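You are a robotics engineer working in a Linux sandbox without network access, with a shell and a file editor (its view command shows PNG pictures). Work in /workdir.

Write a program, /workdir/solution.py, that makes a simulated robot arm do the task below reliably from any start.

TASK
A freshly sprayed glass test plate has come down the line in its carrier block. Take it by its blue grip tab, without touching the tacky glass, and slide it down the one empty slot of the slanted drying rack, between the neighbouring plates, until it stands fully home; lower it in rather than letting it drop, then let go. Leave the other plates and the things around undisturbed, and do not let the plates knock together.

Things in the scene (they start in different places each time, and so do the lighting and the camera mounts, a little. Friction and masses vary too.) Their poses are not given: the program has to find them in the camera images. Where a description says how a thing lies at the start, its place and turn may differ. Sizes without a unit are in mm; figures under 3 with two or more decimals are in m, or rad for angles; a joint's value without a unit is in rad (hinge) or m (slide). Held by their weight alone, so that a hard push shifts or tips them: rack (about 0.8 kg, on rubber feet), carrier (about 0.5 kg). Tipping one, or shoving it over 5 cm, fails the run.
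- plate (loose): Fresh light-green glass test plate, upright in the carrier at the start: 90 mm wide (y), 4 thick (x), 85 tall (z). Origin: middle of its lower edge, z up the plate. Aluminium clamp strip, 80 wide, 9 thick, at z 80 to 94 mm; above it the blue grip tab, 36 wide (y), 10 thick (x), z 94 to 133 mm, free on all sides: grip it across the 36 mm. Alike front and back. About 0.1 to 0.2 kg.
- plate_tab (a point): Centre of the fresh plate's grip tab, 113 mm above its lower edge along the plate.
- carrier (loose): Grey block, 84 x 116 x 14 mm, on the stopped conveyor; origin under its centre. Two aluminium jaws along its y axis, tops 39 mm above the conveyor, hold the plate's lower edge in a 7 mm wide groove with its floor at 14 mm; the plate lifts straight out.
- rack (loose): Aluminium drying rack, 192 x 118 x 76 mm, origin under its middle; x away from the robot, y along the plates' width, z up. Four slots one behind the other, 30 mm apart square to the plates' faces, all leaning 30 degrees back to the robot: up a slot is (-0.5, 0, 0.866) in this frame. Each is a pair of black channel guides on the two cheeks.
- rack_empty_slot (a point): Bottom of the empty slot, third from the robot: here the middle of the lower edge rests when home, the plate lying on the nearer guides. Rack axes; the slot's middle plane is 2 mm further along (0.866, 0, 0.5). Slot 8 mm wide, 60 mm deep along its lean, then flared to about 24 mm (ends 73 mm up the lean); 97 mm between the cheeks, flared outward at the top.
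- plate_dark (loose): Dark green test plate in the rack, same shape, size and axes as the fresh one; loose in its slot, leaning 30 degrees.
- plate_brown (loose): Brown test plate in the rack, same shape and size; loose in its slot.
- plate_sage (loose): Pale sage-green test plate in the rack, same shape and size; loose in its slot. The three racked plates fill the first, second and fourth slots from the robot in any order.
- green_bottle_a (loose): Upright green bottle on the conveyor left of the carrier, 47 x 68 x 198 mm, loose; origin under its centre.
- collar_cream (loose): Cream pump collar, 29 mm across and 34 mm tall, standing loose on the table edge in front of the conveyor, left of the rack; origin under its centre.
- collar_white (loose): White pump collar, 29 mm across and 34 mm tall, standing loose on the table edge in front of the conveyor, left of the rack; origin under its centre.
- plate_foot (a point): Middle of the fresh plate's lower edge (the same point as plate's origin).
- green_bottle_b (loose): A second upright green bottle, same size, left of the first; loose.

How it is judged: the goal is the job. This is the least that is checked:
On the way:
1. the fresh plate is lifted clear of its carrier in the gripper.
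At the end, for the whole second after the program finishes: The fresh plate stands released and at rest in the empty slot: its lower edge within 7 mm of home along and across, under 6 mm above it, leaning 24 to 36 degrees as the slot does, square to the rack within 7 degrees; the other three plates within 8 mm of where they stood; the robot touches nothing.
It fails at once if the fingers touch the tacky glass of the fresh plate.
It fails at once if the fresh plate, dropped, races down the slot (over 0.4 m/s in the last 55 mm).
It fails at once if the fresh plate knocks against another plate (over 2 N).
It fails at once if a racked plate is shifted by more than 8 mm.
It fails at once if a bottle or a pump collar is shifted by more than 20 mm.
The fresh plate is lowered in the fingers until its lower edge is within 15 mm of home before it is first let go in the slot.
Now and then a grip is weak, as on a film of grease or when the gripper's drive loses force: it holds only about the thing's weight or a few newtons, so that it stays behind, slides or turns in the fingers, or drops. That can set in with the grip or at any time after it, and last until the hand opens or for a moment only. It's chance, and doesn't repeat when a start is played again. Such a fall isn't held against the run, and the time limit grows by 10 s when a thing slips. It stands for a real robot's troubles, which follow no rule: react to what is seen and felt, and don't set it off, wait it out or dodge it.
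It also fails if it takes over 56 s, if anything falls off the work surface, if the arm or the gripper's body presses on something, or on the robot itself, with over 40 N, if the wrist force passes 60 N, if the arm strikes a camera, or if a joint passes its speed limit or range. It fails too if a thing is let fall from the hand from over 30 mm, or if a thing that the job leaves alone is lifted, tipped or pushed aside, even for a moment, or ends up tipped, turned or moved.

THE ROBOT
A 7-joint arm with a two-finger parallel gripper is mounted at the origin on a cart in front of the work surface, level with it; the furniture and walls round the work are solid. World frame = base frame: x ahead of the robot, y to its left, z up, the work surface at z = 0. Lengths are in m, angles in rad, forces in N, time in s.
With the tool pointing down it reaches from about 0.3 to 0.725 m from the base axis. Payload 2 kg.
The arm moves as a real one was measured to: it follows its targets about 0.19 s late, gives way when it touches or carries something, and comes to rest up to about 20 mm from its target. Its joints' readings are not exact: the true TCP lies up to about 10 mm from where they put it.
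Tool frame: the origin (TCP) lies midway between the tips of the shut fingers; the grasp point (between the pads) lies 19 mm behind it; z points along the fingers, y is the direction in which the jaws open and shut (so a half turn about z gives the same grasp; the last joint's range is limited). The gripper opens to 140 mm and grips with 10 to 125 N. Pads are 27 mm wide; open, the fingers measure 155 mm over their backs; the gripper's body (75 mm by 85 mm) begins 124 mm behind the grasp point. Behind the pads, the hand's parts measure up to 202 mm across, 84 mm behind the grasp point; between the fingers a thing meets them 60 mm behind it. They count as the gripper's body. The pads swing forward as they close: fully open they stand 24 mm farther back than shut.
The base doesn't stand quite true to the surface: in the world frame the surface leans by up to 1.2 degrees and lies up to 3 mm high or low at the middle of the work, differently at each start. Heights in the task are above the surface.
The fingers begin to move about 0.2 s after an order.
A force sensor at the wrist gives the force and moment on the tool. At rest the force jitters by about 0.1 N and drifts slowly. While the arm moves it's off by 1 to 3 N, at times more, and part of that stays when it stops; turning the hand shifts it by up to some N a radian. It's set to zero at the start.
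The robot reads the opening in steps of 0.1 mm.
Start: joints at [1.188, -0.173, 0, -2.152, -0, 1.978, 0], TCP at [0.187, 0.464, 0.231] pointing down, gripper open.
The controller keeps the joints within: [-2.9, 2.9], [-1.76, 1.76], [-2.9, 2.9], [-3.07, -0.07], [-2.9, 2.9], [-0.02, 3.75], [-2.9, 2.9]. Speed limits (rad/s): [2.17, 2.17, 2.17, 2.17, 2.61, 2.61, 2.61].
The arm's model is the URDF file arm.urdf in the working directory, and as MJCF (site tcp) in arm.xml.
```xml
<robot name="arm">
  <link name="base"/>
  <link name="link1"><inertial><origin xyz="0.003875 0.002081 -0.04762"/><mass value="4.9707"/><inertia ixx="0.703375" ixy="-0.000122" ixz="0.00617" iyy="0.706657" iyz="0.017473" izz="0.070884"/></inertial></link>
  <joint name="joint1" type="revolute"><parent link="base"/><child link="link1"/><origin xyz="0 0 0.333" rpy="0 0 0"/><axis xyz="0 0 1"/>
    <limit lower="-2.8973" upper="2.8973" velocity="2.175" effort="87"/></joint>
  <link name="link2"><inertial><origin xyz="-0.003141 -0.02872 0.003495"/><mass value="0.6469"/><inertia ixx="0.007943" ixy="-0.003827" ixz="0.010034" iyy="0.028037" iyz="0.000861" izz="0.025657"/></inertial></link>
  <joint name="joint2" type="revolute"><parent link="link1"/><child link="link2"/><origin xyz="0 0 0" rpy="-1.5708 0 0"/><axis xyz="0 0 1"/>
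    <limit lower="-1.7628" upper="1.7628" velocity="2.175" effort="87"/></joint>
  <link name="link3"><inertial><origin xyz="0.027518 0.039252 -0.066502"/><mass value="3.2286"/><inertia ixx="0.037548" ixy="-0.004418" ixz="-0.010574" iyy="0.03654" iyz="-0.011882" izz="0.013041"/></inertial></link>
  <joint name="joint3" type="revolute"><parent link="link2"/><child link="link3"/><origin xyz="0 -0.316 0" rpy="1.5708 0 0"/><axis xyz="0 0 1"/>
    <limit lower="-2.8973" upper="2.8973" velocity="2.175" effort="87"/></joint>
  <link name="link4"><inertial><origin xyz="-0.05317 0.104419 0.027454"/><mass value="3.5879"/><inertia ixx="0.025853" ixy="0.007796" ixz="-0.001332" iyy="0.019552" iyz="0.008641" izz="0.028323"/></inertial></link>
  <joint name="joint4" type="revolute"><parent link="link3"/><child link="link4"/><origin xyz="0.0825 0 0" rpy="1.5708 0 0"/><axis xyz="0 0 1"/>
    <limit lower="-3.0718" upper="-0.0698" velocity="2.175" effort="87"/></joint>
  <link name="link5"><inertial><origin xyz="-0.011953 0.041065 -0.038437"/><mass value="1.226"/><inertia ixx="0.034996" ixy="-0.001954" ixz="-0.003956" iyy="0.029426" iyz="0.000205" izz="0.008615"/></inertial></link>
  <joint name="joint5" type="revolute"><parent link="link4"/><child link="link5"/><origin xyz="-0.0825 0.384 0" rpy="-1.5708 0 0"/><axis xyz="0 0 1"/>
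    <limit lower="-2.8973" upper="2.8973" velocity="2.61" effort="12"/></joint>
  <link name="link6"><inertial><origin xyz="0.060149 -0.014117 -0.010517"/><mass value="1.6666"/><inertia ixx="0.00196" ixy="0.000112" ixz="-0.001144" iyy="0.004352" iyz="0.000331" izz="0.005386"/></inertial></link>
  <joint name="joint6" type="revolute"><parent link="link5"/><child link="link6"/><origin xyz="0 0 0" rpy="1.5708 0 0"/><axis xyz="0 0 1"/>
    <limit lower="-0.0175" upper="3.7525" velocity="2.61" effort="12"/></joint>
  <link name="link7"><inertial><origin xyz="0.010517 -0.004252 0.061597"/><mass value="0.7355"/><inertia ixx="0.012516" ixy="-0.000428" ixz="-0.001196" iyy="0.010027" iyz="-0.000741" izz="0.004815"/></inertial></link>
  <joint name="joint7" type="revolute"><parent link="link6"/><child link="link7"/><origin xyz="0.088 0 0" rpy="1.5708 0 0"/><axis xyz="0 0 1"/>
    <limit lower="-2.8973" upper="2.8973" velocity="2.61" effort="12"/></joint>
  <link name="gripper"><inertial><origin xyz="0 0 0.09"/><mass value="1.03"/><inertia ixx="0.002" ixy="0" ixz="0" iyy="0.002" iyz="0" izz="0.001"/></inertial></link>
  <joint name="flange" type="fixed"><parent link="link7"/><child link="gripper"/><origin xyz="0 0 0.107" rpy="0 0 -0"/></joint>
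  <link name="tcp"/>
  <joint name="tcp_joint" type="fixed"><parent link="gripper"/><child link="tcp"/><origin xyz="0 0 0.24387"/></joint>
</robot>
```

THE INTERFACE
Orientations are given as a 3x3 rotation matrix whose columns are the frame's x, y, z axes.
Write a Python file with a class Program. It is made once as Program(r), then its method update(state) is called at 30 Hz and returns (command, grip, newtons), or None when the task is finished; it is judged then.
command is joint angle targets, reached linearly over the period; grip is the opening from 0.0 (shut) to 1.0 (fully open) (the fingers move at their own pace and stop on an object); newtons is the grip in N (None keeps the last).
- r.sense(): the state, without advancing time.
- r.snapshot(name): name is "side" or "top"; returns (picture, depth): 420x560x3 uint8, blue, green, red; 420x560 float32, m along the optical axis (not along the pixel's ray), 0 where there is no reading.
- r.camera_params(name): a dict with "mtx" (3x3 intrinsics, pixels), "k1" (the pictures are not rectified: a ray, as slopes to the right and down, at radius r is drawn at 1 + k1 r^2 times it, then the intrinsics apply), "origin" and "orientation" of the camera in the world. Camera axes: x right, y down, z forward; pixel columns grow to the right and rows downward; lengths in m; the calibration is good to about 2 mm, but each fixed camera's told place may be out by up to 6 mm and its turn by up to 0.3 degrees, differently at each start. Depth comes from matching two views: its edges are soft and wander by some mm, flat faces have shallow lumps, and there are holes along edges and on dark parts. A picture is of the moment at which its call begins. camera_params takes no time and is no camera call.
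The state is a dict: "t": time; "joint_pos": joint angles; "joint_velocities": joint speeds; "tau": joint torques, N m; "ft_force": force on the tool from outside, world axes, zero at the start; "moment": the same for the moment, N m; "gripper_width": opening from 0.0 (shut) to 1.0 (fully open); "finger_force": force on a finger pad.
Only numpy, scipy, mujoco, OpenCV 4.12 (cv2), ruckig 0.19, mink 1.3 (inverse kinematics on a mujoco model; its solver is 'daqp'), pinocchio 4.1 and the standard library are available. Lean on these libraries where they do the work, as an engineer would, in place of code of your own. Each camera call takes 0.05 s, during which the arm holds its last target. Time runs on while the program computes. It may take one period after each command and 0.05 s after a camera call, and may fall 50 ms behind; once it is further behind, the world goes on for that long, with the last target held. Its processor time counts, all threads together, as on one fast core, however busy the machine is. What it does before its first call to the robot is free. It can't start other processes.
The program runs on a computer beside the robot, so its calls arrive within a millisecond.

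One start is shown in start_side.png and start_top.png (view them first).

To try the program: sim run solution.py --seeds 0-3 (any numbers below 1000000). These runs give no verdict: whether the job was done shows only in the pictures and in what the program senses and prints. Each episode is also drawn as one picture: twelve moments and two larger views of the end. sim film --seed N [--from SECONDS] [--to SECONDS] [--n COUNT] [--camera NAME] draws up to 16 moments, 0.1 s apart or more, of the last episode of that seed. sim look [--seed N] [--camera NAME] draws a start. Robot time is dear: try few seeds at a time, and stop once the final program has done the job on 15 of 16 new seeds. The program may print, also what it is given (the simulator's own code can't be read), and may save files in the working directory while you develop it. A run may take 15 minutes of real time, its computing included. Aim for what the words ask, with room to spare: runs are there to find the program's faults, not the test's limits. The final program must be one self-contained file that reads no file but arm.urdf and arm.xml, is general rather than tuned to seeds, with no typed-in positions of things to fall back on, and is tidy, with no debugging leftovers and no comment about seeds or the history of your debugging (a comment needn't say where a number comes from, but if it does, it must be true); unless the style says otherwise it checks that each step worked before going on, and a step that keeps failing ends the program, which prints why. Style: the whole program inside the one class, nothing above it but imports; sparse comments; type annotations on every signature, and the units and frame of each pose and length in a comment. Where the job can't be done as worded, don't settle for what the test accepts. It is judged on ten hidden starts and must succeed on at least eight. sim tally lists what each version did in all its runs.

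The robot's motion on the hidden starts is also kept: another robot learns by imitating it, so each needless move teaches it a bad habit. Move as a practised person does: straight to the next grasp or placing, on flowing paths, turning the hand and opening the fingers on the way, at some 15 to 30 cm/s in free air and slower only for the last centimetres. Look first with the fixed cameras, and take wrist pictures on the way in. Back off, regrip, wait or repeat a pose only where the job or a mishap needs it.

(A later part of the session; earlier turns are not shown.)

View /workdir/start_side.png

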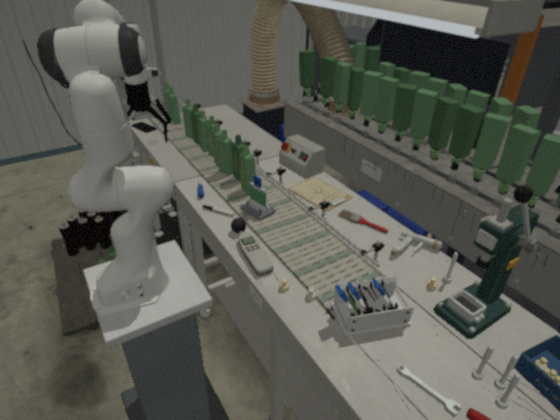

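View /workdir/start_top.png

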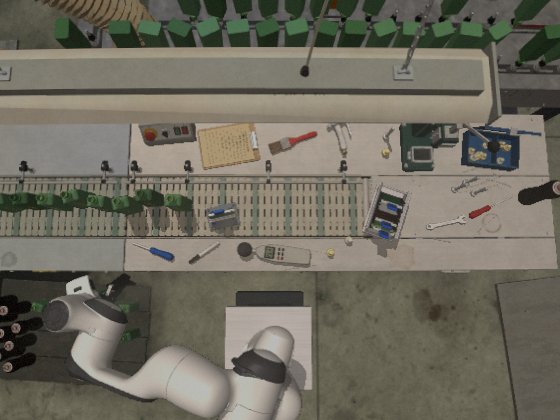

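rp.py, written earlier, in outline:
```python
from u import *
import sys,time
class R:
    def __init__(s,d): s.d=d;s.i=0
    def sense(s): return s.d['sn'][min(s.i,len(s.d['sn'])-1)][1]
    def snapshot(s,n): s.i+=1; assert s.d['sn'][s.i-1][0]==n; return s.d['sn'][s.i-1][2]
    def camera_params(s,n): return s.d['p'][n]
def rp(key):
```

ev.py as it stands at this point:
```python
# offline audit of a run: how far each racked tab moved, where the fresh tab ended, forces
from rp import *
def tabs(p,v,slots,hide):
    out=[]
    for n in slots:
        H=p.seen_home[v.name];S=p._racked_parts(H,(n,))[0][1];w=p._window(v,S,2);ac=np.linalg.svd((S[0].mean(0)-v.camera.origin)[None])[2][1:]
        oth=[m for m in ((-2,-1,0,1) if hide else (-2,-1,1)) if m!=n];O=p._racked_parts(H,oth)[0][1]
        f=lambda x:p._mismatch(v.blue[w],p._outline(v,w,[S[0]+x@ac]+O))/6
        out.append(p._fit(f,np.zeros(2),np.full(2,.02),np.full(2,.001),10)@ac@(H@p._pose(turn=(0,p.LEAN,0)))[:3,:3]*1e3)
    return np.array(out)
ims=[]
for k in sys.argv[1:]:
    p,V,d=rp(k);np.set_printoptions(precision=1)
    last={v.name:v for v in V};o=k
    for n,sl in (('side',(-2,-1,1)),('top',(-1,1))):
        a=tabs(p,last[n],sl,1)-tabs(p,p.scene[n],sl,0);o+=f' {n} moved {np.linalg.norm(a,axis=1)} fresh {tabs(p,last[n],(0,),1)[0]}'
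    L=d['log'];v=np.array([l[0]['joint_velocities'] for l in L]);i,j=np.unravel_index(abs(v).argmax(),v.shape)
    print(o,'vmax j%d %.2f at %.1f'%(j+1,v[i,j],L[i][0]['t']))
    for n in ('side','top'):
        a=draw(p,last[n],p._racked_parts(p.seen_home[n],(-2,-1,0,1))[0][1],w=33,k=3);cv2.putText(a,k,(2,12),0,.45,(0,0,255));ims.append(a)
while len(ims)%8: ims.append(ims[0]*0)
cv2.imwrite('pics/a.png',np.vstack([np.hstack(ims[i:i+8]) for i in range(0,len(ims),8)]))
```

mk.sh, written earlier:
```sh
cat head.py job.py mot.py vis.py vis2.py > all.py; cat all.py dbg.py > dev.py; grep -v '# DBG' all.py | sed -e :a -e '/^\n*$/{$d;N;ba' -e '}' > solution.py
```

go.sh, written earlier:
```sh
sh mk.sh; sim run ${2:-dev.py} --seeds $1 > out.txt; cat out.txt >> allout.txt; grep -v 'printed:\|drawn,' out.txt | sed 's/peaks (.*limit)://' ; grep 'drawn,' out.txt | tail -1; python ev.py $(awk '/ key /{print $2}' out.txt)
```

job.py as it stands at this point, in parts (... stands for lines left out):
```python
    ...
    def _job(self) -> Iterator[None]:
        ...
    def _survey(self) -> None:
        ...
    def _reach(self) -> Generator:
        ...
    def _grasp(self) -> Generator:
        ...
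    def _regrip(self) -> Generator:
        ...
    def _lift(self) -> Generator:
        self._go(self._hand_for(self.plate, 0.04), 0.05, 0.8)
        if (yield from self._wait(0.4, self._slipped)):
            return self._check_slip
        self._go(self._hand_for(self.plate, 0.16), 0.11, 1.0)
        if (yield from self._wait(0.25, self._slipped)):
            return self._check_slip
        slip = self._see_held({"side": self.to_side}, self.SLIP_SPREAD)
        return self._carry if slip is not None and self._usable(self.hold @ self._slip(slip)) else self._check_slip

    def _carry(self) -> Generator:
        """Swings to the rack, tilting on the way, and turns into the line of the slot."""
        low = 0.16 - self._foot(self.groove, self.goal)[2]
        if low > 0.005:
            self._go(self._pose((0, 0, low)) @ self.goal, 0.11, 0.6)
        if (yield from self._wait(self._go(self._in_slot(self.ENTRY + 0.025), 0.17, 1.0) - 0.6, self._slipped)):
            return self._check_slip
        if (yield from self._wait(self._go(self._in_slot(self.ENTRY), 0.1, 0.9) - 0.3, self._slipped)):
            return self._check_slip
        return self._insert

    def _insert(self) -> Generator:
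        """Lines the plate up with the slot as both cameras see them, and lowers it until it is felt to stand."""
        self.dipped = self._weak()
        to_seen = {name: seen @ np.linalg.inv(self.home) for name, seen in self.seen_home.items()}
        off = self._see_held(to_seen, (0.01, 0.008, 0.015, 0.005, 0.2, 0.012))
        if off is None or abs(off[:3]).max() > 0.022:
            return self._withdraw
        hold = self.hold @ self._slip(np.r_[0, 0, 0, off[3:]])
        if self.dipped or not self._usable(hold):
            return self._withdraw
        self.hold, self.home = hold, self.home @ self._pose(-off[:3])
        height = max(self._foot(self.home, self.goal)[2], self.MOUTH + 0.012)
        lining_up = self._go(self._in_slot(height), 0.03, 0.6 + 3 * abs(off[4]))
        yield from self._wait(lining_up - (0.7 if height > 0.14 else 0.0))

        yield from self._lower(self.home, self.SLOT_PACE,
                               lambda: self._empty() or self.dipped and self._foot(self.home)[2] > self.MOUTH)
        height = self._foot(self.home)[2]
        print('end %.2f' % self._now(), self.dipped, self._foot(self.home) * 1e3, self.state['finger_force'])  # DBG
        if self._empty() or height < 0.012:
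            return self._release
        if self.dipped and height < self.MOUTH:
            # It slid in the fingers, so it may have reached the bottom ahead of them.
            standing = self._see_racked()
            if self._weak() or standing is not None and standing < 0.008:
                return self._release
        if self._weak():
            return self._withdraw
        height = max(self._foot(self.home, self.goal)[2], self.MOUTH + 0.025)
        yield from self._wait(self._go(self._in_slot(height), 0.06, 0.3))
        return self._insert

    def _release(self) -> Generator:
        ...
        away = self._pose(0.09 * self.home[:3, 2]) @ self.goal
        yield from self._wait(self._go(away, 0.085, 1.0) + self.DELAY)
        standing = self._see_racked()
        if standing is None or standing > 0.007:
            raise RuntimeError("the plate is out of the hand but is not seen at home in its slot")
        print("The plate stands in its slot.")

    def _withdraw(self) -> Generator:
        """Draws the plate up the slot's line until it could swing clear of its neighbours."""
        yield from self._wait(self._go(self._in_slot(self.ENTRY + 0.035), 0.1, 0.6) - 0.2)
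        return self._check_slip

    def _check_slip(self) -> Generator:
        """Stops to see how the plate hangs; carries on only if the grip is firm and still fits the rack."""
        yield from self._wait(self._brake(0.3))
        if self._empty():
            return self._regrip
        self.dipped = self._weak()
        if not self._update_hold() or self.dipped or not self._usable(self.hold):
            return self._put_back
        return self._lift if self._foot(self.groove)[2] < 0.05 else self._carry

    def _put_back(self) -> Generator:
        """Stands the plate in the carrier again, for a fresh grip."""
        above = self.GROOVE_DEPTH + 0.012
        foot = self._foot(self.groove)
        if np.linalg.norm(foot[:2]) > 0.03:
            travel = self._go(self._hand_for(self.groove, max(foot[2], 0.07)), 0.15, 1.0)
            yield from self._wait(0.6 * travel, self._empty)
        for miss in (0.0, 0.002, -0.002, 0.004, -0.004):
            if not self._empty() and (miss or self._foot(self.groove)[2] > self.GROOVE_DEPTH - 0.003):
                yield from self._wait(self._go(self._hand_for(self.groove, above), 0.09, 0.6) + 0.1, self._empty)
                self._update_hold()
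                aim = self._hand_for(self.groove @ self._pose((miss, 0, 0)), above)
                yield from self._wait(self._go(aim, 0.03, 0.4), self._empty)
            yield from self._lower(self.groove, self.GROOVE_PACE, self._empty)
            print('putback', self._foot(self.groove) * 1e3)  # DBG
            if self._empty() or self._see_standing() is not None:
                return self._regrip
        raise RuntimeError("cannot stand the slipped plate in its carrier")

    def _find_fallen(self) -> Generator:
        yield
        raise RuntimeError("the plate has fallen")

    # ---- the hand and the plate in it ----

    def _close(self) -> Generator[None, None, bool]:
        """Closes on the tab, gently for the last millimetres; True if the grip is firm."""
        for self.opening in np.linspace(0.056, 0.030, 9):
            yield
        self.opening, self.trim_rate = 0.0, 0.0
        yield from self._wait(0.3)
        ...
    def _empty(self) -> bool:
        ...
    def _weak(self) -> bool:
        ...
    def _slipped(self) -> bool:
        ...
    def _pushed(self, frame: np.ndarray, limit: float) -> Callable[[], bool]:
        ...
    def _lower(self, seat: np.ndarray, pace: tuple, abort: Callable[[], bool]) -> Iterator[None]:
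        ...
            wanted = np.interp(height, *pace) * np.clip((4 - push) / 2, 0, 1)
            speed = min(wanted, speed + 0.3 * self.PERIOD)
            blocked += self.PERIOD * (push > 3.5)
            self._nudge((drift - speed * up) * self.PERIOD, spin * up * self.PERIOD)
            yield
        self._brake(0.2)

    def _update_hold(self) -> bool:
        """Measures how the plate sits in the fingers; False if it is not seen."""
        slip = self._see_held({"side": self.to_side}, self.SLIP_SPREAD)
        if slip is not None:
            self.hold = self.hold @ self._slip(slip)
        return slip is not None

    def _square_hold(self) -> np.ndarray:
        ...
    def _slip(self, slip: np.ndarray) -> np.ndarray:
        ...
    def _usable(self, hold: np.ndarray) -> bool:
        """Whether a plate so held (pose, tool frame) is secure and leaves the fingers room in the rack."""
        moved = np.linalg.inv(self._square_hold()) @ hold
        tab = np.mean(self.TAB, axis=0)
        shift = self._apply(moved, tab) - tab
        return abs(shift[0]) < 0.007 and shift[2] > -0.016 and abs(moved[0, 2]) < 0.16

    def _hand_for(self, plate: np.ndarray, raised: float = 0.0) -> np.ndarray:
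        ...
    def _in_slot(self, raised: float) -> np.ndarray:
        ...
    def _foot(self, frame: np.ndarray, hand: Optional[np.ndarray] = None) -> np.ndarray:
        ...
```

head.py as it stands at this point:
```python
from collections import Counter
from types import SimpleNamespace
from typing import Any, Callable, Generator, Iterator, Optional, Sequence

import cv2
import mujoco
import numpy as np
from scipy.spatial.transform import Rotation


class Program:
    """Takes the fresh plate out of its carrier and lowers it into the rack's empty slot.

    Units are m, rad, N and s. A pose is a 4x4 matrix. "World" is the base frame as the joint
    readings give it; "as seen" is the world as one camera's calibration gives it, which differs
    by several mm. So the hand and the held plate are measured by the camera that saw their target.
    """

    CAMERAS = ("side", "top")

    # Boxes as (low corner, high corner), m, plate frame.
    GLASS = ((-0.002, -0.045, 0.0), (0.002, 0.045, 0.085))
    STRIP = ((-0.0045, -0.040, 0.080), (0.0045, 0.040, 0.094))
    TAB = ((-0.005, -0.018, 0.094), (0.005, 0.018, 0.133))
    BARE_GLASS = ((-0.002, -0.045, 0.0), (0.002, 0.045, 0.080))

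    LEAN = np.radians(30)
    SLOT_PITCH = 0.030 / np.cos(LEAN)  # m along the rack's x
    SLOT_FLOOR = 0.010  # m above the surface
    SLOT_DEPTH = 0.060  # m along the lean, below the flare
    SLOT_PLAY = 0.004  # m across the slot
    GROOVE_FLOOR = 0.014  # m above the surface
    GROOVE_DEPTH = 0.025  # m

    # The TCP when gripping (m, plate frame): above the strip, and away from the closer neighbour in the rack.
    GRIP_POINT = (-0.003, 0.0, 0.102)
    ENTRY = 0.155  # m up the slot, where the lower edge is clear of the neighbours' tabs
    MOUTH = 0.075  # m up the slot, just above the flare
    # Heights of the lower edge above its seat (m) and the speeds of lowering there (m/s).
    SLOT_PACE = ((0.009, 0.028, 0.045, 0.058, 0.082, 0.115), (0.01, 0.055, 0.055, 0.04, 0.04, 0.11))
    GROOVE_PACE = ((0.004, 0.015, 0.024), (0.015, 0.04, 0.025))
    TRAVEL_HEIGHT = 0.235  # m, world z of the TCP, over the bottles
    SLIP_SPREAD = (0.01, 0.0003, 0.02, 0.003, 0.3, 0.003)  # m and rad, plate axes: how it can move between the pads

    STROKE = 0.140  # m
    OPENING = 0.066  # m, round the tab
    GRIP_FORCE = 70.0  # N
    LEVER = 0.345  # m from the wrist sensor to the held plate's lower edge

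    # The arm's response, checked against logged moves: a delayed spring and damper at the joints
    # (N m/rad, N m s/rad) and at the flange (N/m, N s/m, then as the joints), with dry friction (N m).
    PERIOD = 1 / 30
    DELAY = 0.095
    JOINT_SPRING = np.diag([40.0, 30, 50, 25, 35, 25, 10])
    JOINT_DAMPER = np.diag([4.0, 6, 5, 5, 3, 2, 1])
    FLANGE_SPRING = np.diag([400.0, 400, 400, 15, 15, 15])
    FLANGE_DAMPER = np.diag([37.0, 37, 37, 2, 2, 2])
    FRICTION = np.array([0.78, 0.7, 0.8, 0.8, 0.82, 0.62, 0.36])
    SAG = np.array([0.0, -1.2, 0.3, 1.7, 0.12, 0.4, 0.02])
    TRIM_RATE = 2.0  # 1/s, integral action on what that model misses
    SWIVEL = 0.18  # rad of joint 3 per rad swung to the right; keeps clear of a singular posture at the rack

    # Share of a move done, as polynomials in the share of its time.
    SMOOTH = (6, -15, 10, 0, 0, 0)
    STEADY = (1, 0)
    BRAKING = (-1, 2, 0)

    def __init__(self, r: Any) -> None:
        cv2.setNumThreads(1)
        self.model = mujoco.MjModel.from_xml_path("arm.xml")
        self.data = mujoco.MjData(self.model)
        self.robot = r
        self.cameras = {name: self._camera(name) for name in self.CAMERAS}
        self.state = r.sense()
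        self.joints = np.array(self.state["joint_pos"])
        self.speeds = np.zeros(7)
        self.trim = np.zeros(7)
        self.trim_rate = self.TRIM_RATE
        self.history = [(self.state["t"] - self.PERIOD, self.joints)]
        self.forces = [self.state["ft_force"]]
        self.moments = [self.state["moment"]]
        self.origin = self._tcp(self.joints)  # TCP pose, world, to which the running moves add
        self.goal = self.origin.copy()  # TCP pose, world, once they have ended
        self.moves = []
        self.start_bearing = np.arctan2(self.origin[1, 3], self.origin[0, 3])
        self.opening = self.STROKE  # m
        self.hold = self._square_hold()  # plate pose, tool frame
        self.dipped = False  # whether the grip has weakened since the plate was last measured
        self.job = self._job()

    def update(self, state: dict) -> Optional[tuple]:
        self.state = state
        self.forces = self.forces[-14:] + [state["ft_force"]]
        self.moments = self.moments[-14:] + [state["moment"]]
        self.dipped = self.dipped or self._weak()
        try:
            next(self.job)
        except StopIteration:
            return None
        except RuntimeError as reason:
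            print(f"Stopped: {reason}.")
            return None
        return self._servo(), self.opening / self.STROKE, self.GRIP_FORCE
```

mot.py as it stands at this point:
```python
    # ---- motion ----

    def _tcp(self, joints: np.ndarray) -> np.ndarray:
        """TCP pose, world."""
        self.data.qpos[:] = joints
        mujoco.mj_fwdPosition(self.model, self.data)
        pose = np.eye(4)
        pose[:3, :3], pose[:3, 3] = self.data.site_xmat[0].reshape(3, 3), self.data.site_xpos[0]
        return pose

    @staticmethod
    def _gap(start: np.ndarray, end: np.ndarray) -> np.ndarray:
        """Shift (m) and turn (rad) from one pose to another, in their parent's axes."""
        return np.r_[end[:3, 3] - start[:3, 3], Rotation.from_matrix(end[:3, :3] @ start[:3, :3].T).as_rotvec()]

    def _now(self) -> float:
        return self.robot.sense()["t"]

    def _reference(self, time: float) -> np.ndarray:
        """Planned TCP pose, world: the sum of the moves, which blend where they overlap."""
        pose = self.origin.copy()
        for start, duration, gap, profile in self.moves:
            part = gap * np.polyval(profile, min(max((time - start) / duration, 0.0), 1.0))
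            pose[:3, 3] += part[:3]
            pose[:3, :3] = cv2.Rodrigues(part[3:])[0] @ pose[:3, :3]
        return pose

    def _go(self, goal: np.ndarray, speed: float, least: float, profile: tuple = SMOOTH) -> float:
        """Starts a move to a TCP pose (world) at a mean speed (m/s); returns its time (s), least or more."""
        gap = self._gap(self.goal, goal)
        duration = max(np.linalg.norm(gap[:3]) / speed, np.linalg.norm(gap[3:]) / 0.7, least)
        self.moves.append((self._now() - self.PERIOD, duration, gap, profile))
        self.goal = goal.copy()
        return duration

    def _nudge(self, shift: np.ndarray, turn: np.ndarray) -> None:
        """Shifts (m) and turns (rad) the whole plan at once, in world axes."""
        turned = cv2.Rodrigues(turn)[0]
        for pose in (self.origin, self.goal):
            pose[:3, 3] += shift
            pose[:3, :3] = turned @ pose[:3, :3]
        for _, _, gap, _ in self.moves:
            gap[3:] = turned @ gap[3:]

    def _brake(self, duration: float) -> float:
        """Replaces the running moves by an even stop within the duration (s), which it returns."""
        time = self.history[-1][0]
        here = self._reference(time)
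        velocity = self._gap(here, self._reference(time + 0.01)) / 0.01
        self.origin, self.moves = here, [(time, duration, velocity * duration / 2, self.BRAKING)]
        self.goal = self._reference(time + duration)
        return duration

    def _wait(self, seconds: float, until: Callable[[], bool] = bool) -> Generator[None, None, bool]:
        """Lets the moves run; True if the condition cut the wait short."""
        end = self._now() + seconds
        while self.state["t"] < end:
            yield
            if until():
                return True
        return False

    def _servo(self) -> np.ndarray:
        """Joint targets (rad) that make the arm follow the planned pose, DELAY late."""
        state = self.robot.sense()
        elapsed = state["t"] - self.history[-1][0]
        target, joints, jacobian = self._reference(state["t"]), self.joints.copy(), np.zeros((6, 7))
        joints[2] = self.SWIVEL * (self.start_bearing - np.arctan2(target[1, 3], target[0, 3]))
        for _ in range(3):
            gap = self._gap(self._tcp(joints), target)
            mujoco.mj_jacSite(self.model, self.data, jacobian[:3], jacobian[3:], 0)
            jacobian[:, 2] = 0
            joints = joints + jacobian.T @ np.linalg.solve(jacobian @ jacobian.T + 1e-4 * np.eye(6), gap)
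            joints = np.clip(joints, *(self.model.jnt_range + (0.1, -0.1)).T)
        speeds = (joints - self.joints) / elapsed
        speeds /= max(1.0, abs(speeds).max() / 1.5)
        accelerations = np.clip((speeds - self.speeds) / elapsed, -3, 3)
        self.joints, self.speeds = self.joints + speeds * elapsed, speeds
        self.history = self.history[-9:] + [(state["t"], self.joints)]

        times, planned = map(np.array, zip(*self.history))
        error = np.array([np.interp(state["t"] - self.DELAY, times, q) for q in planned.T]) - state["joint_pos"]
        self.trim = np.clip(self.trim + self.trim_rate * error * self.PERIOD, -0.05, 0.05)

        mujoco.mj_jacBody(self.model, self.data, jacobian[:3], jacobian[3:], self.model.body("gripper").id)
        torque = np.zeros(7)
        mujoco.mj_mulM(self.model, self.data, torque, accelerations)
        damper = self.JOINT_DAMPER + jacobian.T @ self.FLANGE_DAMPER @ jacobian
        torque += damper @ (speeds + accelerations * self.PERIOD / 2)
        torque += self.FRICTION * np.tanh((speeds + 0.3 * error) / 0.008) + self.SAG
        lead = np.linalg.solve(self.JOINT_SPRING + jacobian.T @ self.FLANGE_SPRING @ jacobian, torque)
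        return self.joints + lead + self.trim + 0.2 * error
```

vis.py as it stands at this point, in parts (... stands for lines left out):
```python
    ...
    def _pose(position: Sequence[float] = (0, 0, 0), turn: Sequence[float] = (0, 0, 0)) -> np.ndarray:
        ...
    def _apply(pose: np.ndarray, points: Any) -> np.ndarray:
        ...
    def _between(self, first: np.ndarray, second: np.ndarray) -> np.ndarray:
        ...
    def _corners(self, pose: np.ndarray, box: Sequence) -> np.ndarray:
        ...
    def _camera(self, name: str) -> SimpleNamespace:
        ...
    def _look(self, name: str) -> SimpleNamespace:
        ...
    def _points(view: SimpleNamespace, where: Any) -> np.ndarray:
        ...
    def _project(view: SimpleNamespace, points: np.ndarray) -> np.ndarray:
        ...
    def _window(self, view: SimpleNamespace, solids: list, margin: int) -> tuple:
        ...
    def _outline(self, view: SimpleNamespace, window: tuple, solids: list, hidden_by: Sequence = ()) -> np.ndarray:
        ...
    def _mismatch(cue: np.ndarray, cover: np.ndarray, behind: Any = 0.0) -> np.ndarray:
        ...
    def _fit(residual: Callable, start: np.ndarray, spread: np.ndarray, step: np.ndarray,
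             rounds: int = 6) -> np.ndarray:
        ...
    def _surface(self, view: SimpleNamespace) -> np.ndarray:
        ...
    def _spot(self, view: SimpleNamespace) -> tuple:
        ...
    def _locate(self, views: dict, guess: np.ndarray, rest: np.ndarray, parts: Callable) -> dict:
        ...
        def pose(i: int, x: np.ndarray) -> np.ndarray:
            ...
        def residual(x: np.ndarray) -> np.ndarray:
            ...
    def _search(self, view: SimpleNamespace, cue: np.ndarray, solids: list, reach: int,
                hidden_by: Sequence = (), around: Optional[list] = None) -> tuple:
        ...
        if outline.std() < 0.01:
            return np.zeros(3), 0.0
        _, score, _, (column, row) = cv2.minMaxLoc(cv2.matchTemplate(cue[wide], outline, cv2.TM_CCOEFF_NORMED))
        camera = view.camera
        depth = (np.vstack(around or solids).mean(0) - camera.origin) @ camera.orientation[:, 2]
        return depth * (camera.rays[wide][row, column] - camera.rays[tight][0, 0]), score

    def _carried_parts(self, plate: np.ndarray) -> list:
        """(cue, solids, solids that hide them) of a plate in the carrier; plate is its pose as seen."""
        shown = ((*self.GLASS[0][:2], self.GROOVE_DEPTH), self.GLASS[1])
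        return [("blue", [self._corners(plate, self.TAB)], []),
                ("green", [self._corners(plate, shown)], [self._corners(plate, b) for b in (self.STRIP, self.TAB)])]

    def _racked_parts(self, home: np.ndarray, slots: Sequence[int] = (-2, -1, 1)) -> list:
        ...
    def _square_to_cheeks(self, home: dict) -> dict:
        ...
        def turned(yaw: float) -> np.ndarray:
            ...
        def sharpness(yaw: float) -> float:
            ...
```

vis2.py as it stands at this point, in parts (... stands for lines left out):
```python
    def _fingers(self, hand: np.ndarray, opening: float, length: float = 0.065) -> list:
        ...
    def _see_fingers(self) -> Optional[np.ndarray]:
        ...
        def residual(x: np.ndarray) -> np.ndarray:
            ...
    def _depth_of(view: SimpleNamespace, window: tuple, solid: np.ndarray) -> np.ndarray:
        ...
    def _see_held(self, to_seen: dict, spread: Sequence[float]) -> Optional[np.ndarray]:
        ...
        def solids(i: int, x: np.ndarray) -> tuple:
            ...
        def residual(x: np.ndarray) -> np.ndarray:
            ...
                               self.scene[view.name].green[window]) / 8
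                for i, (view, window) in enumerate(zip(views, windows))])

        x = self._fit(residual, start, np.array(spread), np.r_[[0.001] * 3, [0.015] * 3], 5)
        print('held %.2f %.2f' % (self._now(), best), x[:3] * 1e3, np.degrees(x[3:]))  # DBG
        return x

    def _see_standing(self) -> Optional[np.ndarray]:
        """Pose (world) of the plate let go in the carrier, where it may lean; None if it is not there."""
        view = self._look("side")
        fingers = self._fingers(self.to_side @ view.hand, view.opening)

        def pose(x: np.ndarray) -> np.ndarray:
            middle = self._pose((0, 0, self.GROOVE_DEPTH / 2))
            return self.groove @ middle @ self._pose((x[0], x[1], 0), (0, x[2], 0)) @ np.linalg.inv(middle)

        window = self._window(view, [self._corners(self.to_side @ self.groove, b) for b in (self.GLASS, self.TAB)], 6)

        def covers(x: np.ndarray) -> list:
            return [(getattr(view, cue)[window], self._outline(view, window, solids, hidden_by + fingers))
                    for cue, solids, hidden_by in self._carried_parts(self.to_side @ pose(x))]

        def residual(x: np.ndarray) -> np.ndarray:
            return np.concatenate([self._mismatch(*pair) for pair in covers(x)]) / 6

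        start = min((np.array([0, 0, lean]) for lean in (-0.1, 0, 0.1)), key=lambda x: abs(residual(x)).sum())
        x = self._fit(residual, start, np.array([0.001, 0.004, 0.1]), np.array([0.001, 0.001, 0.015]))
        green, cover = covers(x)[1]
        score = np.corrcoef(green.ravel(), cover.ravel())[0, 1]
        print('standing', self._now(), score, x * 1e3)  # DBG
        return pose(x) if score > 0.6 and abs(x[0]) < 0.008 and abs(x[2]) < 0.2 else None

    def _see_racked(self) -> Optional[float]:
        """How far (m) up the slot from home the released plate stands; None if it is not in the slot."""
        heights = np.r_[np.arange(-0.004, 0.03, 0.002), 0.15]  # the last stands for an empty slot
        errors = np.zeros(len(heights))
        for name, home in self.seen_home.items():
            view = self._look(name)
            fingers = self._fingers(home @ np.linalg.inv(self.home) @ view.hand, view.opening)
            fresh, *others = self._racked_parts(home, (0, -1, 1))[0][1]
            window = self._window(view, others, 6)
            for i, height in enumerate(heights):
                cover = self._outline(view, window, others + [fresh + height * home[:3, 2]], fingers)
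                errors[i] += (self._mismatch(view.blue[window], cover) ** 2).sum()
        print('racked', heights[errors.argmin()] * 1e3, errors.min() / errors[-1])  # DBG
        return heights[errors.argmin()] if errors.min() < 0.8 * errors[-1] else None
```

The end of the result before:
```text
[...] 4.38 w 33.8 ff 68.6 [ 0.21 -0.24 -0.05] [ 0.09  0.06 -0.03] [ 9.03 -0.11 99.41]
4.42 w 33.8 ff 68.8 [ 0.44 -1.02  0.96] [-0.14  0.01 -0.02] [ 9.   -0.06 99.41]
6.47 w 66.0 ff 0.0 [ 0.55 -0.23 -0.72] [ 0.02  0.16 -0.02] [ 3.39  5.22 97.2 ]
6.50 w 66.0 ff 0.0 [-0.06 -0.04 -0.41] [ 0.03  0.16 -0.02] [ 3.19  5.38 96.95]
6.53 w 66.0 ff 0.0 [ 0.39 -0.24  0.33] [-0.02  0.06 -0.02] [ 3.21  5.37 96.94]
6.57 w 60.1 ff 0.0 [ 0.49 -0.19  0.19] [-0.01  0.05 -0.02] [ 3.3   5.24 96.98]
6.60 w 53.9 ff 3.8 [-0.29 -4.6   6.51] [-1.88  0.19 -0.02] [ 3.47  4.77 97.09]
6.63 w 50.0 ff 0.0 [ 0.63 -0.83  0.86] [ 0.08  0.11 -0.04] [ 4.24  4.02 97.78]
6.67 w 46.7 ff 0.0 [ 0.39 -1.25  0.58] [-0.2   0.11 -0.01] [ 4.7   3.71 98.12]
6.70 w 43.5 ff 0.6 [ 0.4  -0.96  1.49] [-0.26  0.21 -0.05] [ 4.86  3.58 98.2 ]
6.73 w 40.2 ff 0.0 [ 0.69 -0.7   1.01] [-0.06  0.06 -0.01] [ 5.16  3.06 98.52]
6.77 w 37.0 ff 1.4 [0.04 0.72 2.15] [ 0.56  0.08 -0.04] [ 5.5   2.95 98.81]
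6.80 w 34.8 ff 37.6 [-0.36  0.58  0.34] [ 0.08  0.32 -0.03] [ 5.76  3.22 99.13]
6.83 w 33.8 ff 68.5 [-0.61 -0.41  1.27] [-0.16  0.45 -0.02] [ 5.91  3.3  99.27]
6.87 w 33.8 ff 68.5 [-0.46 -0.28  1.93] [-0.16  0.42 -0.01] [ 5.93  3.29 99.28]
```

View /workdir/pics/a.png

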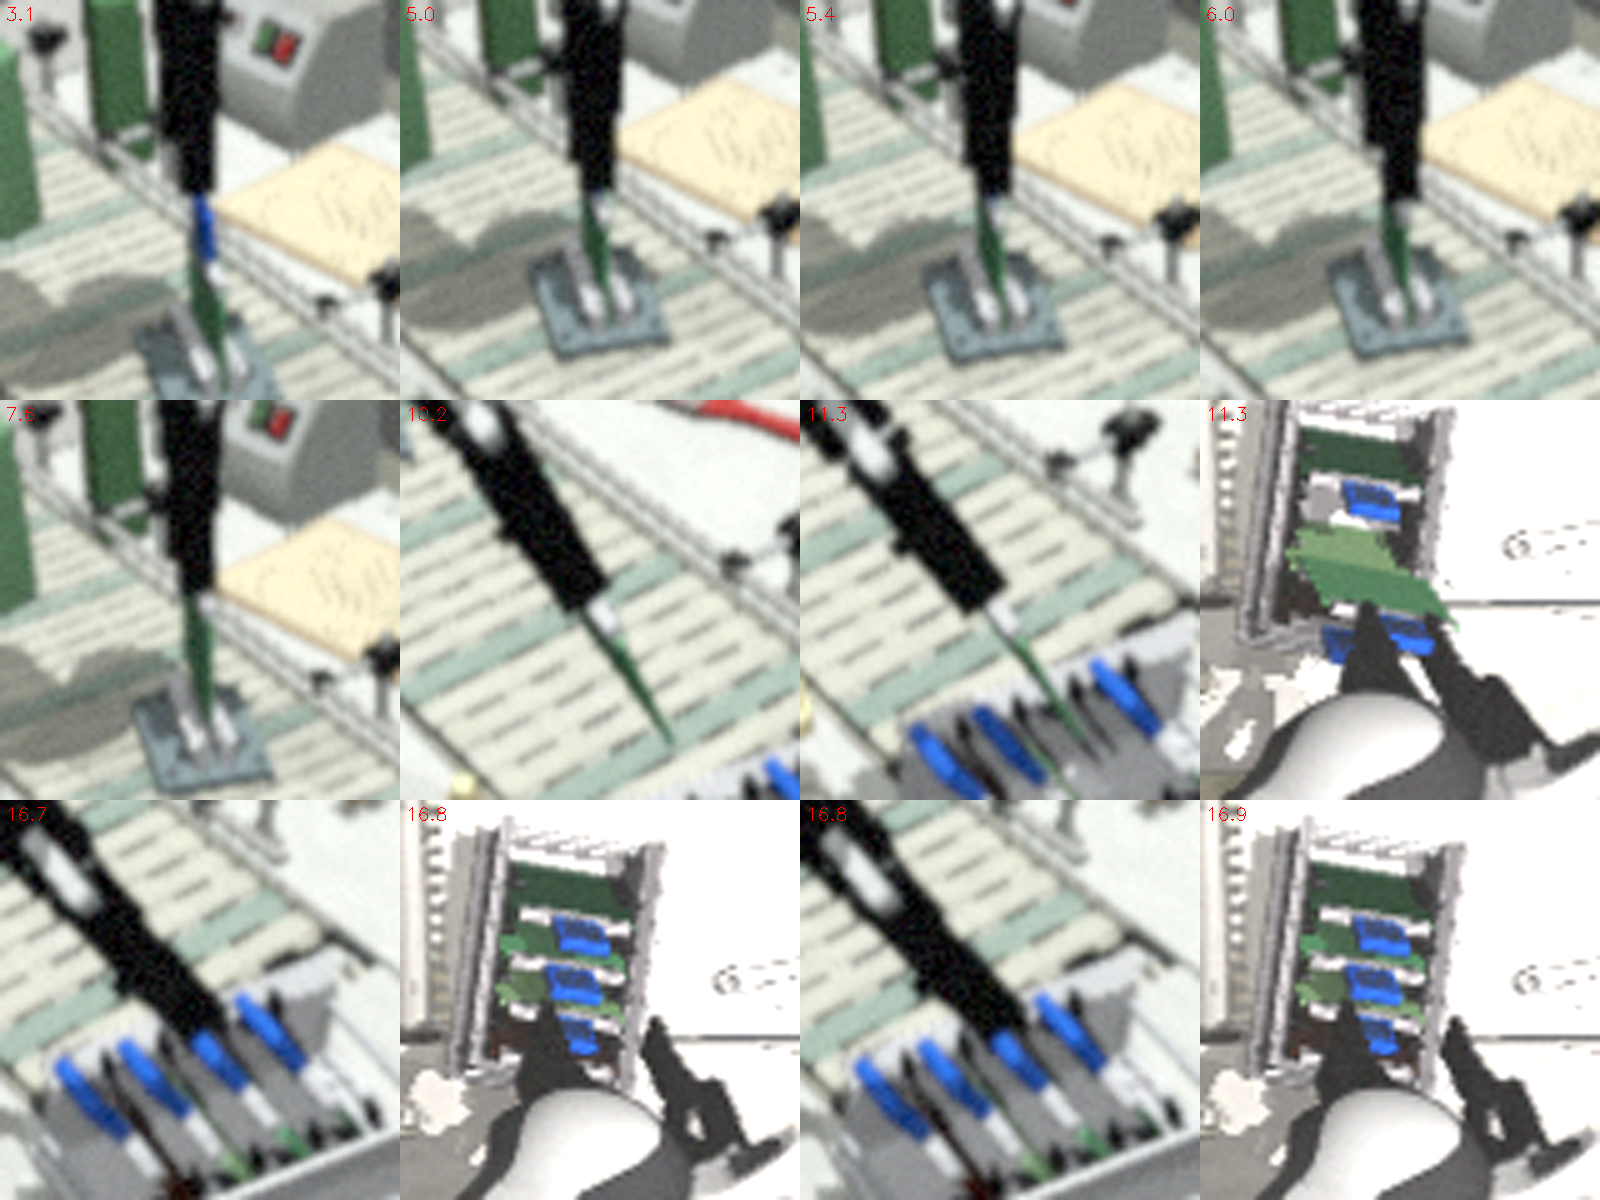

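```bash
cd /workdir; python - <<'E'
s=open('job.py').read()
a=s.index("    def _withdraw");b=s.index("    def _find_fallen")
s=s[:a]+'''    def _withdraw(self) -> Generator:
        """Draws the plate up the slot's line until it could swing clear of its neighbours."""
        yield from self._wait(self._go(self._in_slot(self.CLEAR), 0.1, 0.6) - 0.2)
        return self._put_back

    def _check_slip(self) -> Generator:
        """Stops on a slip; carries on only if the grip is firm again and the plate is on its way."""
        yield from self._wait(self._brake(0.3))
        if self._empty():
            return self._regrip
        self.dipped = self._weak()
        if self.dipped or self._foot(self.groove)[2] < 0.05:
            return self._put_back
        self.entry = self.CLEAR
        return self._carry

    def _put_back(self) -> Generator:
        """Stands the plate in the carrier again, for a fresh grip."""
        above = self.GROOVE_DEPTH + 0.012
        foot = self._foot(self.groove)
        if foot[2] > above + 0.02:
            self._update_hold(turn_only=True)
            if np.linalg.norm(foot[:2]) > 0.05:
                travel = self._go(self._hand_for(self.groove, max(foot[2], 0.08)), 0.15, 1.0)
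                yield from self._wait(0.6 * travel, self._empty)
            yield from self._wait(self._go(self._hand_for(self.groove, above + 0.02), 0.09, 0.8), self._empty)
        for miss in (0.0, 0.002, -0.002, 0.004, -0.004):
            if miss:
                yield from self._wait(self._go(self._pose((0, 0, 0.02)) @ self.goal, 0.05, 0.5))
            if not self._empty() and (miss or self._foot(self.groove)[2] > self.GROOVE_DEPTH - 0.002):
                self._update_hold()
                if miss or self._foot(self.groove)[2] > self.GROOVE_DEPTH - 0.005:
                    aim = self._hand_for(self.groove @ self._pose((miss, 0, 0)), above)
                    yield from self._wait(self._go(aim, 0.04, 0.6), self._empty)
            yield from self._lower(self.groove, self.GROOVE_PACE, self._empty)
            print('putback', self._foot(self.groove) * 1e3)  # DBG
            if self._empty() or self._see_standing() is not None:
                return self._regrip
        raise RuntimeError("cannot stand the slipped plate in its carrier")

'''+s[b:]
s=s.replace('''        slip = self._see_held({"side": self.to_side}, self.SLIP_SPREAD)
        return self._carry if slip is not None and self._usable(self.hold @ self._slip(slip)) else self._check_slip
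''','''        slip = self._see_held({"side": self.to_side}, self.SLIP_SPREAD)
        if slip is not None and self._usable(self.hold @ self._slip(slip)):
            return self._carry
        yield from self._wait(self._brake(0.3))
        return self._put_back
''')
s=s.replace('''    def _update_hold(self) -> bool:
        """Measures how the plate sits in the fingers; False if it is not seen."""''','''    def _update_hold(self, turn_only: bool = False) -> None:
        """Measures how the plate sits in the fingers; its shift can be trusted only near the carrier."""''').replace('''            self.hold = self.hold @ self._slip(slip)
        return slip is not None
''','''            self.hold = self.hold @ self._slip(np.r_[0, 0, 0, slip[3:]] if turn_only else slip)
''')
s=s.replace("if off is None or abs(off[:3]).max() > 0.022:","if off is None or abs(off[:3]).max() > 0.025 or off[2] < -0.016:")
s=s.replace("self._in_slot(self.ENTRY + 0.025)","self._in_slot(self.entry + 0.025)").replace("self._in_slot(self.ENTRY), 0.1","self._in_slot(self.entry), 0.1")
s=s.replace("        self.hold = self._square_hold()\n        if (yield from self._wait(self._go(self._hand_for(self.plate), 0.055, 0.4) - 0.15, self._pushed(self.plate, 7))):","        self.hold, self.entry = self._square_hold(), self.ENTRY\n        descent = self._go(self._hand_for(self.plate), 0.055, 0.6)\n        if (yield from self._wait(descent - 0.15, self._pushed(self.plate, 7))):")
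s=s.replace("abs(shift[0]) < 0.007","abs(shift[0]) < 0.0075")
open('job.py','w').write(s)
s=open('head.py').read()
s=s.replace("    MOUTH","    CLEAR = 0.190  # m up the slot, where it is so even if it has slipped\n    MOUTH",1).replace("        self.job =","        self.entry = self.ENTRY\n        self.job =").replace("    STEADY = (1, 0)\n","")
open('head.py','w').write(s)
s=open('mot.py').read()
s=s.replace(", profile: tuple = SMOOTH","").replace("duration, gap, profile))","duration, gap, self.SMOOTH))")
open('mot.py','w').write(s)
s=open('vis.py').read()
s=s.replace("def _carried_parts(self, plate: np.ndarray)","def _carried_parts(self, plate: np.ndarray, raised: float = 0.0)").replace("of a plate in the carrier; plate is its pose as seen","of a plate (pose as seen) raised some m from the groove's floor").replace("self.GROOVE_DEPTH), self.GLASS[1])","max(self.GROOVE_DEPTH - raised, 0)), self.GLASS[1])")
open('vis.py','w').write(s)
s=open('vis2.py').read()
a=s.index("    def _see_standing");b=s.index("    def _see_racked")
s=s[:a]+'''    def _see_standing(self) -> Optional[np.ndarray]:
        """Pose (world) of the plate on the groove's floor, where it may lean; None if it is not there."""
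        view = self._look("side")
        fingers = self._fingers(self.to_side @ view.hand, view.opening)
        window = self._window(view, [self._corners(self.to_side @ self.groove, b) for b in (self.GLASS, self.TAB)], 7)
        behind = {"blue": 0.0, "green": self.scene["side"].green[window]}

        def pose(x: np.ndarray) -> np.ndarray:
            middle = np.array([0, 0, self.GROOVE_DEPTH / 2])
            return self.groove @ self._pose(middle + x[:3], (0, x[3], 0)) @ self._pose(-middle)

        def covers(x: np.ndarray) -> dict:
            return {cue: self._outline(view, window, solids, hidden_by + fingers)
                    for cue, solids, hidden_by in self._carried_parts(self.to_side @ pose(x), x[2])}

        def residual(x: np.ndarray) -> np.ndarray:
            return np.concatenate([self._mismatch(getattr(view, cue)[window], cover, behind[cue]) / 6
                                   for cue, cover in covers(x).items()])

        starts = [np.array([0, 0, raised, lean]) for raised in (0, self.GROOVE_DEPTH) for lean in np.linspace(-0.1, 0.1, 5)]
        start = min(starts, key=lambda x: (residual(x) ** 2).sum())
        x = self._fit(residual, start, np.array([0.001, 0.002, 0.0001, 0.1]), np.array([0.001, 0.001, 0.001, 0.015]))
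        cover = covers(x)["green"]
        greenness = ((view.green[window] - behind["green"]) * cover).sum() / ((cover ** 2).sum() + 1e-6)
        print('standing', self._now(), greenness, start[2], x * 1e3)  # DBG
        return pose(x) if start[2] == 0 and greenness > 10 and abs(x[0]) < 0.008 and abs(x[3]) < 0.2 else None

'''+s[b:]
open('vis2.py','w').write(s)
E
sh mk.sh; python - <<'E'
from rp import *
for k,I in (('28067',(3,4,5,6,7)),('26792',(5,6,7,8))):
    p,V,d=rp(k);p.robot.i=2;sh=p._see_fingers();p.groove=p._pose(-sh)@p.groove;p.to_side=p.to_side@p._pose(sh)
    for i in I: p.robot.i=i;print(p._foot(p.groove,V[i].hand)*1e3,p._see_standing() is not None)
E
sed -i 's/python ev.py \(.*\)$/python ev.py \1 | grep -v cheeks/' go.sh; sh go.sh 16; grep -q Traceback out.txt || sh go.sh 17-29 | grep -v '_reach\|_grasp\|_lift\|_release\|cheeks\|stands in'
```

```text
cheeks -1.6
fingers 0.8568239808082581 [-9.69  2.91  3.06] 94
standing 5.4 18.447958 0.0 [-1.2   1.31  0.01 -7.63]
[ 0.13 -0.95  7.45] True
standing 6.0167 18.523355 0.0 [ -0.94   1.65   0.01 -12.6 ]
[ 0.91 -0.37  7.58] True
standing 7.6 18.110773 0.0 [-0.86  1.9   0.01 -8.26]
[ 0.12 -0.64  5.84] True
standing 10.2167 15.542006 0.025 [-0.18 14.42  0.04 95.19]
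[-1.32  3.15 38.23] False
standing 11.2667 1.270477 0.0 [   1.47   -0.2    -0.01 -172.  ]
[  40.57 -480.84  153.79] False
cheeks -0.4
fingers 0.7768292427062988 [-6.35  7.61  0.93] 124
standing 10.5917 27.107529 0.025 [  6.44  18.87   0.14 275.3 ]
[ 0.36 -0.57 34.97] False
standing 11.2083 25.487345 0.0 [-1.26  1.17  0.01 46.78]
[ 2.39 -0.28 -0.37] True
standing 12.7917 25.431257 0.0 [-0.92 -0.71 -0.01 27.59]
[ 0.67  0.52 -3.24] True
standing 15.1417 27.743704 0.025 [ 10.72  24.01   0.15 298.26]
[-0.02 -0.4  38.63] False
seed 16: ran (14.23 s, 0.07 s of it while the program computed)
   {'wrist_N': 2.15, 'joint_speed': 0.49}
    cheeks -0.6
    0.17 _reach
    fingers 0.749559760093689 [-5.1  0.2  2.3] 157
    3.52 _grasp
    grip 33.705 68.59378793424526 [ 1.  -1.  -0.1  0.4 -1.4 -0.6]
    4.88 _lift
    held 5.63 0.96 [-1.4  0.   2.5] [-0.   0.2  0. ]
    5.63 _carry
    7.60 _insert
    held 7.70 0.82 [-0.6  3.9  5. ] [-0.1 -0.1  0.6]
    end 11.27 False [ 2.6 -0.4  3.7] 68.99321116729539
    11.27 _release
    racked 0.0 0.4015880071237361
    The plate stands in its slot.
    key 28530
1 run
seed 16 drawn, picture: /workdir/pics/film_35_16.png
28530 side moved [0.2 0.2 0.2] fresh [ 0.6 -1.3 -0.8] top moved [2.8 0.6] fresh [ 0.2 -1.   0.3] vmax j7 -1.27 at 6.8
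seed 17: ran (13.97 s, 0.07 s of it while the program computed)
   {'wrist_N': 2.59, 'joint_speed': 0.52}
    fingers 0.779681921005249 [-8.2  6.3  0.5] 130
    grip 33.705 68.48261360813922 [ 1.2 -0.6  0.   0.1 -1.8 -0.8]
    held 5.51 0.98 [-2.4 -0.   2.7] [-0.  -0.8  0. ]
    5.51 _carry
    7.47 _insert
    held 7.58 0.85 [-4.2  5.7  6.4] [-0.  -0.6 -0.1]
    end 11.01 False [ 3.  -0.4  5.1] 68.95463855609705
    racked 2.0 0.47029207840065707
    key 29649
seed 18: ran (14.42 s, 0.06 s of it while the program computed)
   {'wrist_N': 3.03, 'joint_speed': 0.56}
    fingers 0.8412767052650452 [-8.1  3.5  1.5] 84
    grip 33.705 68.68040869326819 [ 1.2 -0.9  0.1 -0.2 -2.  -1.8]
    held 5.12 0.96 [-0.7  0.   4.1] [ 0.   0.8 -0.1]
    5.12 _carry
    7.59 _insert
    held 7.69 0.78 [-3.5 10.4  0.8] [ 0.1 -0.5 -0.1]
    end 11.46 False [ 2.7 -0.2  1.4] 68.90612191453009
    racked 2.0 0.41110317149904513
    key 25049
seed 19: ran (14.8 s)
   {'wrist_N': 4.84, 'joint_speed': 0.44}
    fingers 0.855166494846344 [-5.5  4.   1. ] 126
    grip 33.809999999999995 68.51186778896366 [ 2.4 -1.9  2.1 -2.2 -5.8  0.5]
    held 5.27 0.96 [-1.7  0.   1.5] [-0.   1.5  0. ]
    5.27 _carry
    7.90 _insert
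    held 8.00 0.78 [-3.5 12.2 -0.2] [0.2 1.4 0.1]
    end 11.83 False [ 3.4 -0.7  2.9] 69.00433434336264
    racked 0.0 0.3920524437211877
    key 26951
seed 20: ran (14.5 s, 0.07 s of it while the program computed)
   {'wrist_N': 2.42, 'joint_speed': 0.51}
    fingers 0.7198802828788757 [-6.8  1.1  0.7] 126
    grip 33.6 68.47321014851332 [ 1.1 -0.8  0.  -0.1 -1.8 -0.3]
    held 5.53 0.98 [-2.  -0.1  3.2] [-0.   0.3 -0.1]
    5.53 _carry
    7.47 _insert
    held 7.57 0.96 [-2.7  4.3  2.3] [-0.1  0.3  0.3]
    end 11.53 False [ 3.7 -0.8  1.7] 68.85504987090826
    racked -2.0 0.454457547517528
    key 29367
seed 21: ran (14.73 s)
   {'wrist_N': 2.26, 'joint_speed': 0.5}
    fingers 0.8942670226097107 [-9.1  2.7  3.5] 66
    grip 33.705 68.4576686367609 [ 0.7 -0.1 -0.3  0.7 -1.  -0.7]
    held 4.83 0.94 [ 1.3 -0.   3.9] [-0.   1.3  0.1]
    4.83 _carry
    8.07 _insert
    held 8.17 0.84 [-1.6  7.9  4. ] [-0.   0.3  0.5]
    end 11.77 False [ 3.1 -0.4  3.1] 68.9195328020445
    racked 0.0 0.3643243710674103
    key 33451
seed 22: ran (14.9 s, 0.1 s of it while the program computed)
   {'wrist_N': 4.54, 'joint_speed': 0.48}
    fingers 0.7868334650993347 [-6.   2.4  7.4] 60
    grip 33.809999999999995 68.88553282362264 [ 2.3 -1.   1.3 -1.4 -4.6  1.8]
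    held 5.65 0.93 [-1.3 -0.   2. ] [-0.   2.1 -0. ]
    5.65 _carry
    6.05 _check_slip
    6.35 _carry
    7.95 _insert
    held 8.05 0.96 [-4.7  4.4  3.1] [-0.3  1.3 -1.3]
    end 11.88 False [ 3.6 -0.9  4.1] 72.75614216923714
    racked 0.0 0.36457566107752204
    key 32206
seed 23: ran (15.01 s, 0.07 s of it while the program computed)
   {'wrist_N': 2.86, 'joint_speed': 0.44}
    fingers 0.8514753580093384 [-8.2 -0.4  2.2] 105
    grip 33.705 68.48127132579378 [ 1.  -0.6 -0.2  0.4 -1.2 -0.7]
    held 5.34 0.96 [-2.1  0.   3.7] [-0.  -0.1  0. ]
    5.34 _carry
    8.04 _insert
    held 8.14 0.92 [-2.1  5.9  2.4] [-0.2  1.2  1. ]
    end 12.04 False [ 3.  -0.3  0.4] 69.10565906195359
    racked -2.0 0.41067138881245635
    key 27838
seed 24: ran (14.73 s, 0.07 s of it while the program computed)
   {'wrist_N': 4.3, 'joint_speed': 0.46}
    fingers 0.8578183650970459 [-7.8  5.5  2.5] 82
    grip 33.809999999999995 68.55301587783856 [ 2.  -0.9  0.9 -0.2 -3.8 -0.5]
    held 5.40 0.96 [-6.6  0.   3.7] [-0.  -1.5  0. ]
    5.40 _carry
    8.13 _insert
    held 8.23 0.84 [-2.9  9.7  4.3] [ 0.2  0.3 -0.3]
    end 11.77 False [3.7 0.1 3.5] 68.92666333508309
    racked 2.0 0.48153967574145456
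    key 28499
seed 25: ran (13.72 s, 0.05 s of it while the program computed)
   {'wrist_N': 2.64, 'joint_speed': 0.58}
    fingers 0.7600740194320679 [-6.4  5.4  3.2] 46
    grip 33.705 68.56464252500466 [ 0.8 -1.6  0.1  0.1 -1.9 -1.1]
    held 5.72 0.96 [-0.8  0.1  2.2] [-0.   0.4  0. ]
    5.72 _carry
    7.15 _insert
    held 7.25 0.80 [-1.5  5.5  5.1] [ 0.2 -0.5  0. ]
    end 10.75 False [ 3.3 -0.3  3.8] 69.1049145041012
    racked 0.0 0.45159168464316163
    key 31300
seed 26: ran (15.03 s, 0.07 s of it while the program computed)
   {'wrist_N': 3.58, 'joint_speed': 0.42}
    fingers 0.8473618626594543 [-10.8   4.4   2.8] 83
    grip 33.809999999999995 68.53521243549292 [ 1.9 -0.7  0.8  0.  -3.4 -0.5]
    held 5.13 0.97 [-2.7  0.   0.9] [-0.   0.5 -0. ]
    5.13 _carry
    8.33 _insert
    held 8.43 0.91 [-6.5  7.3  6.4] [0.1 0.6 1. ]
    end 12.07 False [ 3.  -1.   5.2] 69.04251950478056
    racked 0.0 0.43122615006271786
    key 29068
seed 27: ran (14.57 s, 0.07 s of it while the program computed)
   {'wrist_N': 2.78, 'joint_speed': 0.53}
    fingers 0.7806339263916016 [-3.9  1.1  2.8] 167
    grip 33.6 68.61833780159941 [ 1.  -0.5 -0.1 -0.1 -1.5 -0.4]
    held 5.53 0.97 [-2.   0.   3.2] [-0.  -0.6  0.1]
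    5.53 _carry
    7.47 _insert
    held 7.57 0.94 [-1.2  5.7  3.5] [-0.3  0.3  2.3]
    end 11.60 False [ 4.2 -0.9  0.6] 68.87859126085459
    racked -2.0 0.35456610720035864
    key 27402
seed 28: ran (14.45 s, 0.05 s of it while the program computed)
   {'wrist_N': 3.55, 'joint_speed': 0.56}
    fingers 0.8585044145584106 [-7.4  6.7 -1. ] 60
    grip 33.705 68.498757326836 [ 1.  -0.9 -0.1  0.3 -1.4 -0.1]
    held 5.15 0.94 [ 0.6 -0.   4.6] [-0.   1.5  0. ]
    5.15 _carry
    7.88 _insert
    held 7.98 0.85 [-1.2  8.9  2.7] [ 0.  -0.8 -0.4]
    end 11.48 False [ 3.5 -0.2  3.7] 69.0224634625362
    racked 2.0 0.3992481642221119
    key 26041
seed 29: ran (15.1 s)
   {'wrist_N': 2.56, 'joint_speed': 0.49}
    fingers 0.8196904063224792 [-9.9 -0.3 -0.7] 70
    grip 33.705 68.5042427178314 [ 1.  -0.2 -0.3  0.7 -0.9 -1.1]
    held 5.00 0.96 [0.  0.1 2.6] [-0.   1.1  0.1]
    5.00 _carry
    8.50 _insert
    held 8.60 0.86 [0.5 7.3 3. ] [0.  0.3 1. ]
    end 12.13 False [ 3.2 -0.4  3.8] 68.94059756387662
    racked 0.0 0.43669771955695535
    key 30484
13 run
seed 29 drawn, picture: /workdir/pics/film_48_29.png
29649 side moved [0.2 0.1 0. ] fresh [ 0.5 -0.7 -0.3] top moved [3.4 0.2] fresh [-0.1 -1.3  0.3] vmax j1 -1.13 at 2.0
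25049 side moved [1.9 0.4 0.3] fresh [-0.2  0.5  0.4] top moved [2.7 0.6] fresh [ 0.3  0.4 -0. ] vmax j7 -1.45 at 6.6
26951 side moved [0.3 0.2 0.1] fresh [ 0.2 -0.8 -0.6] top moved [3.3 0.5] fresh [0.2 0.2 0. ] vmax j7 -1.08 at 6.8
29367 side moved [0.3 1.2 0.4] fresh [ 0.1 -0.6 -0.5] top moved [2.8 1. ] fresh [-0.3 -1.7  0.3] vmax j1 -1.12 at 2.0
33451 side moved [0.4 0.8 0.1] fresh [-0.2  0.1 -0. ] top moved [1.5 0.8] fresh [-0.1 -0.5  0.1] vmax j7 -1.31 at 6.7
32206 side moved [2.7 0.3 0.1] fresh [ 0.1 -0.5 -0.5] top moved [2.  0.6] fresh [-0.2 -1.7  0.2] vmax j1 -1.05 at 2.0
27838 side moved [0.3 0.4 0.1] fresh [-0.3 -0.4 -0.4] top moved [2.9 0.7] fresh [ 0.2 -0.3  0.1] vmax j7 -1.12 at 6.9
28499 side moved [0.5 0.5 0.2] fresh [ 1.  -2.2 -1.1] top moved [2.2 0.7] fresh [ 0.2 -0.5  0.2] vmax j1 -1.01 at 1.8
31300 side moved [0.4 0.3 0.3] fresh [ 1.2 -2.7 -1.4] top moved [4.7 0.9] fresh [-0.2  0.4 -0.1] vmax j7 -1.52 at 6.5
29068 side moved [1.3 0.5 0.6] fresh [-0.3 -0.2 -0.3] top moved [2.6 0.4] fresh [ 0.2 -0.3  0.1] vmax j1 -0.91 at 1.6
27402 side moved [0.2 0.7 0.2] fresh [ 0.4 -0.7 -0.6] top moved [3.5 0.3] fresh [ 0.1 -1.   0.2] vmax j1 -1.15 at 2.0
26041 side moved [0.1 0.3 0.3] fresh [ 0.9 -1.3 -0.6] top moved [2.2 0.5] fresh [-0.3 -0.9  0.1] vmax j7 -1.46 at 6.8
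30484 side moved [0.2 0.  0.4] fresh [-0.3 -0.5 -0.5] top moved [1.7 0.1] fresh [-0.3 -0.1 -0. ] vmax j7 -1.24 at 7.0
```

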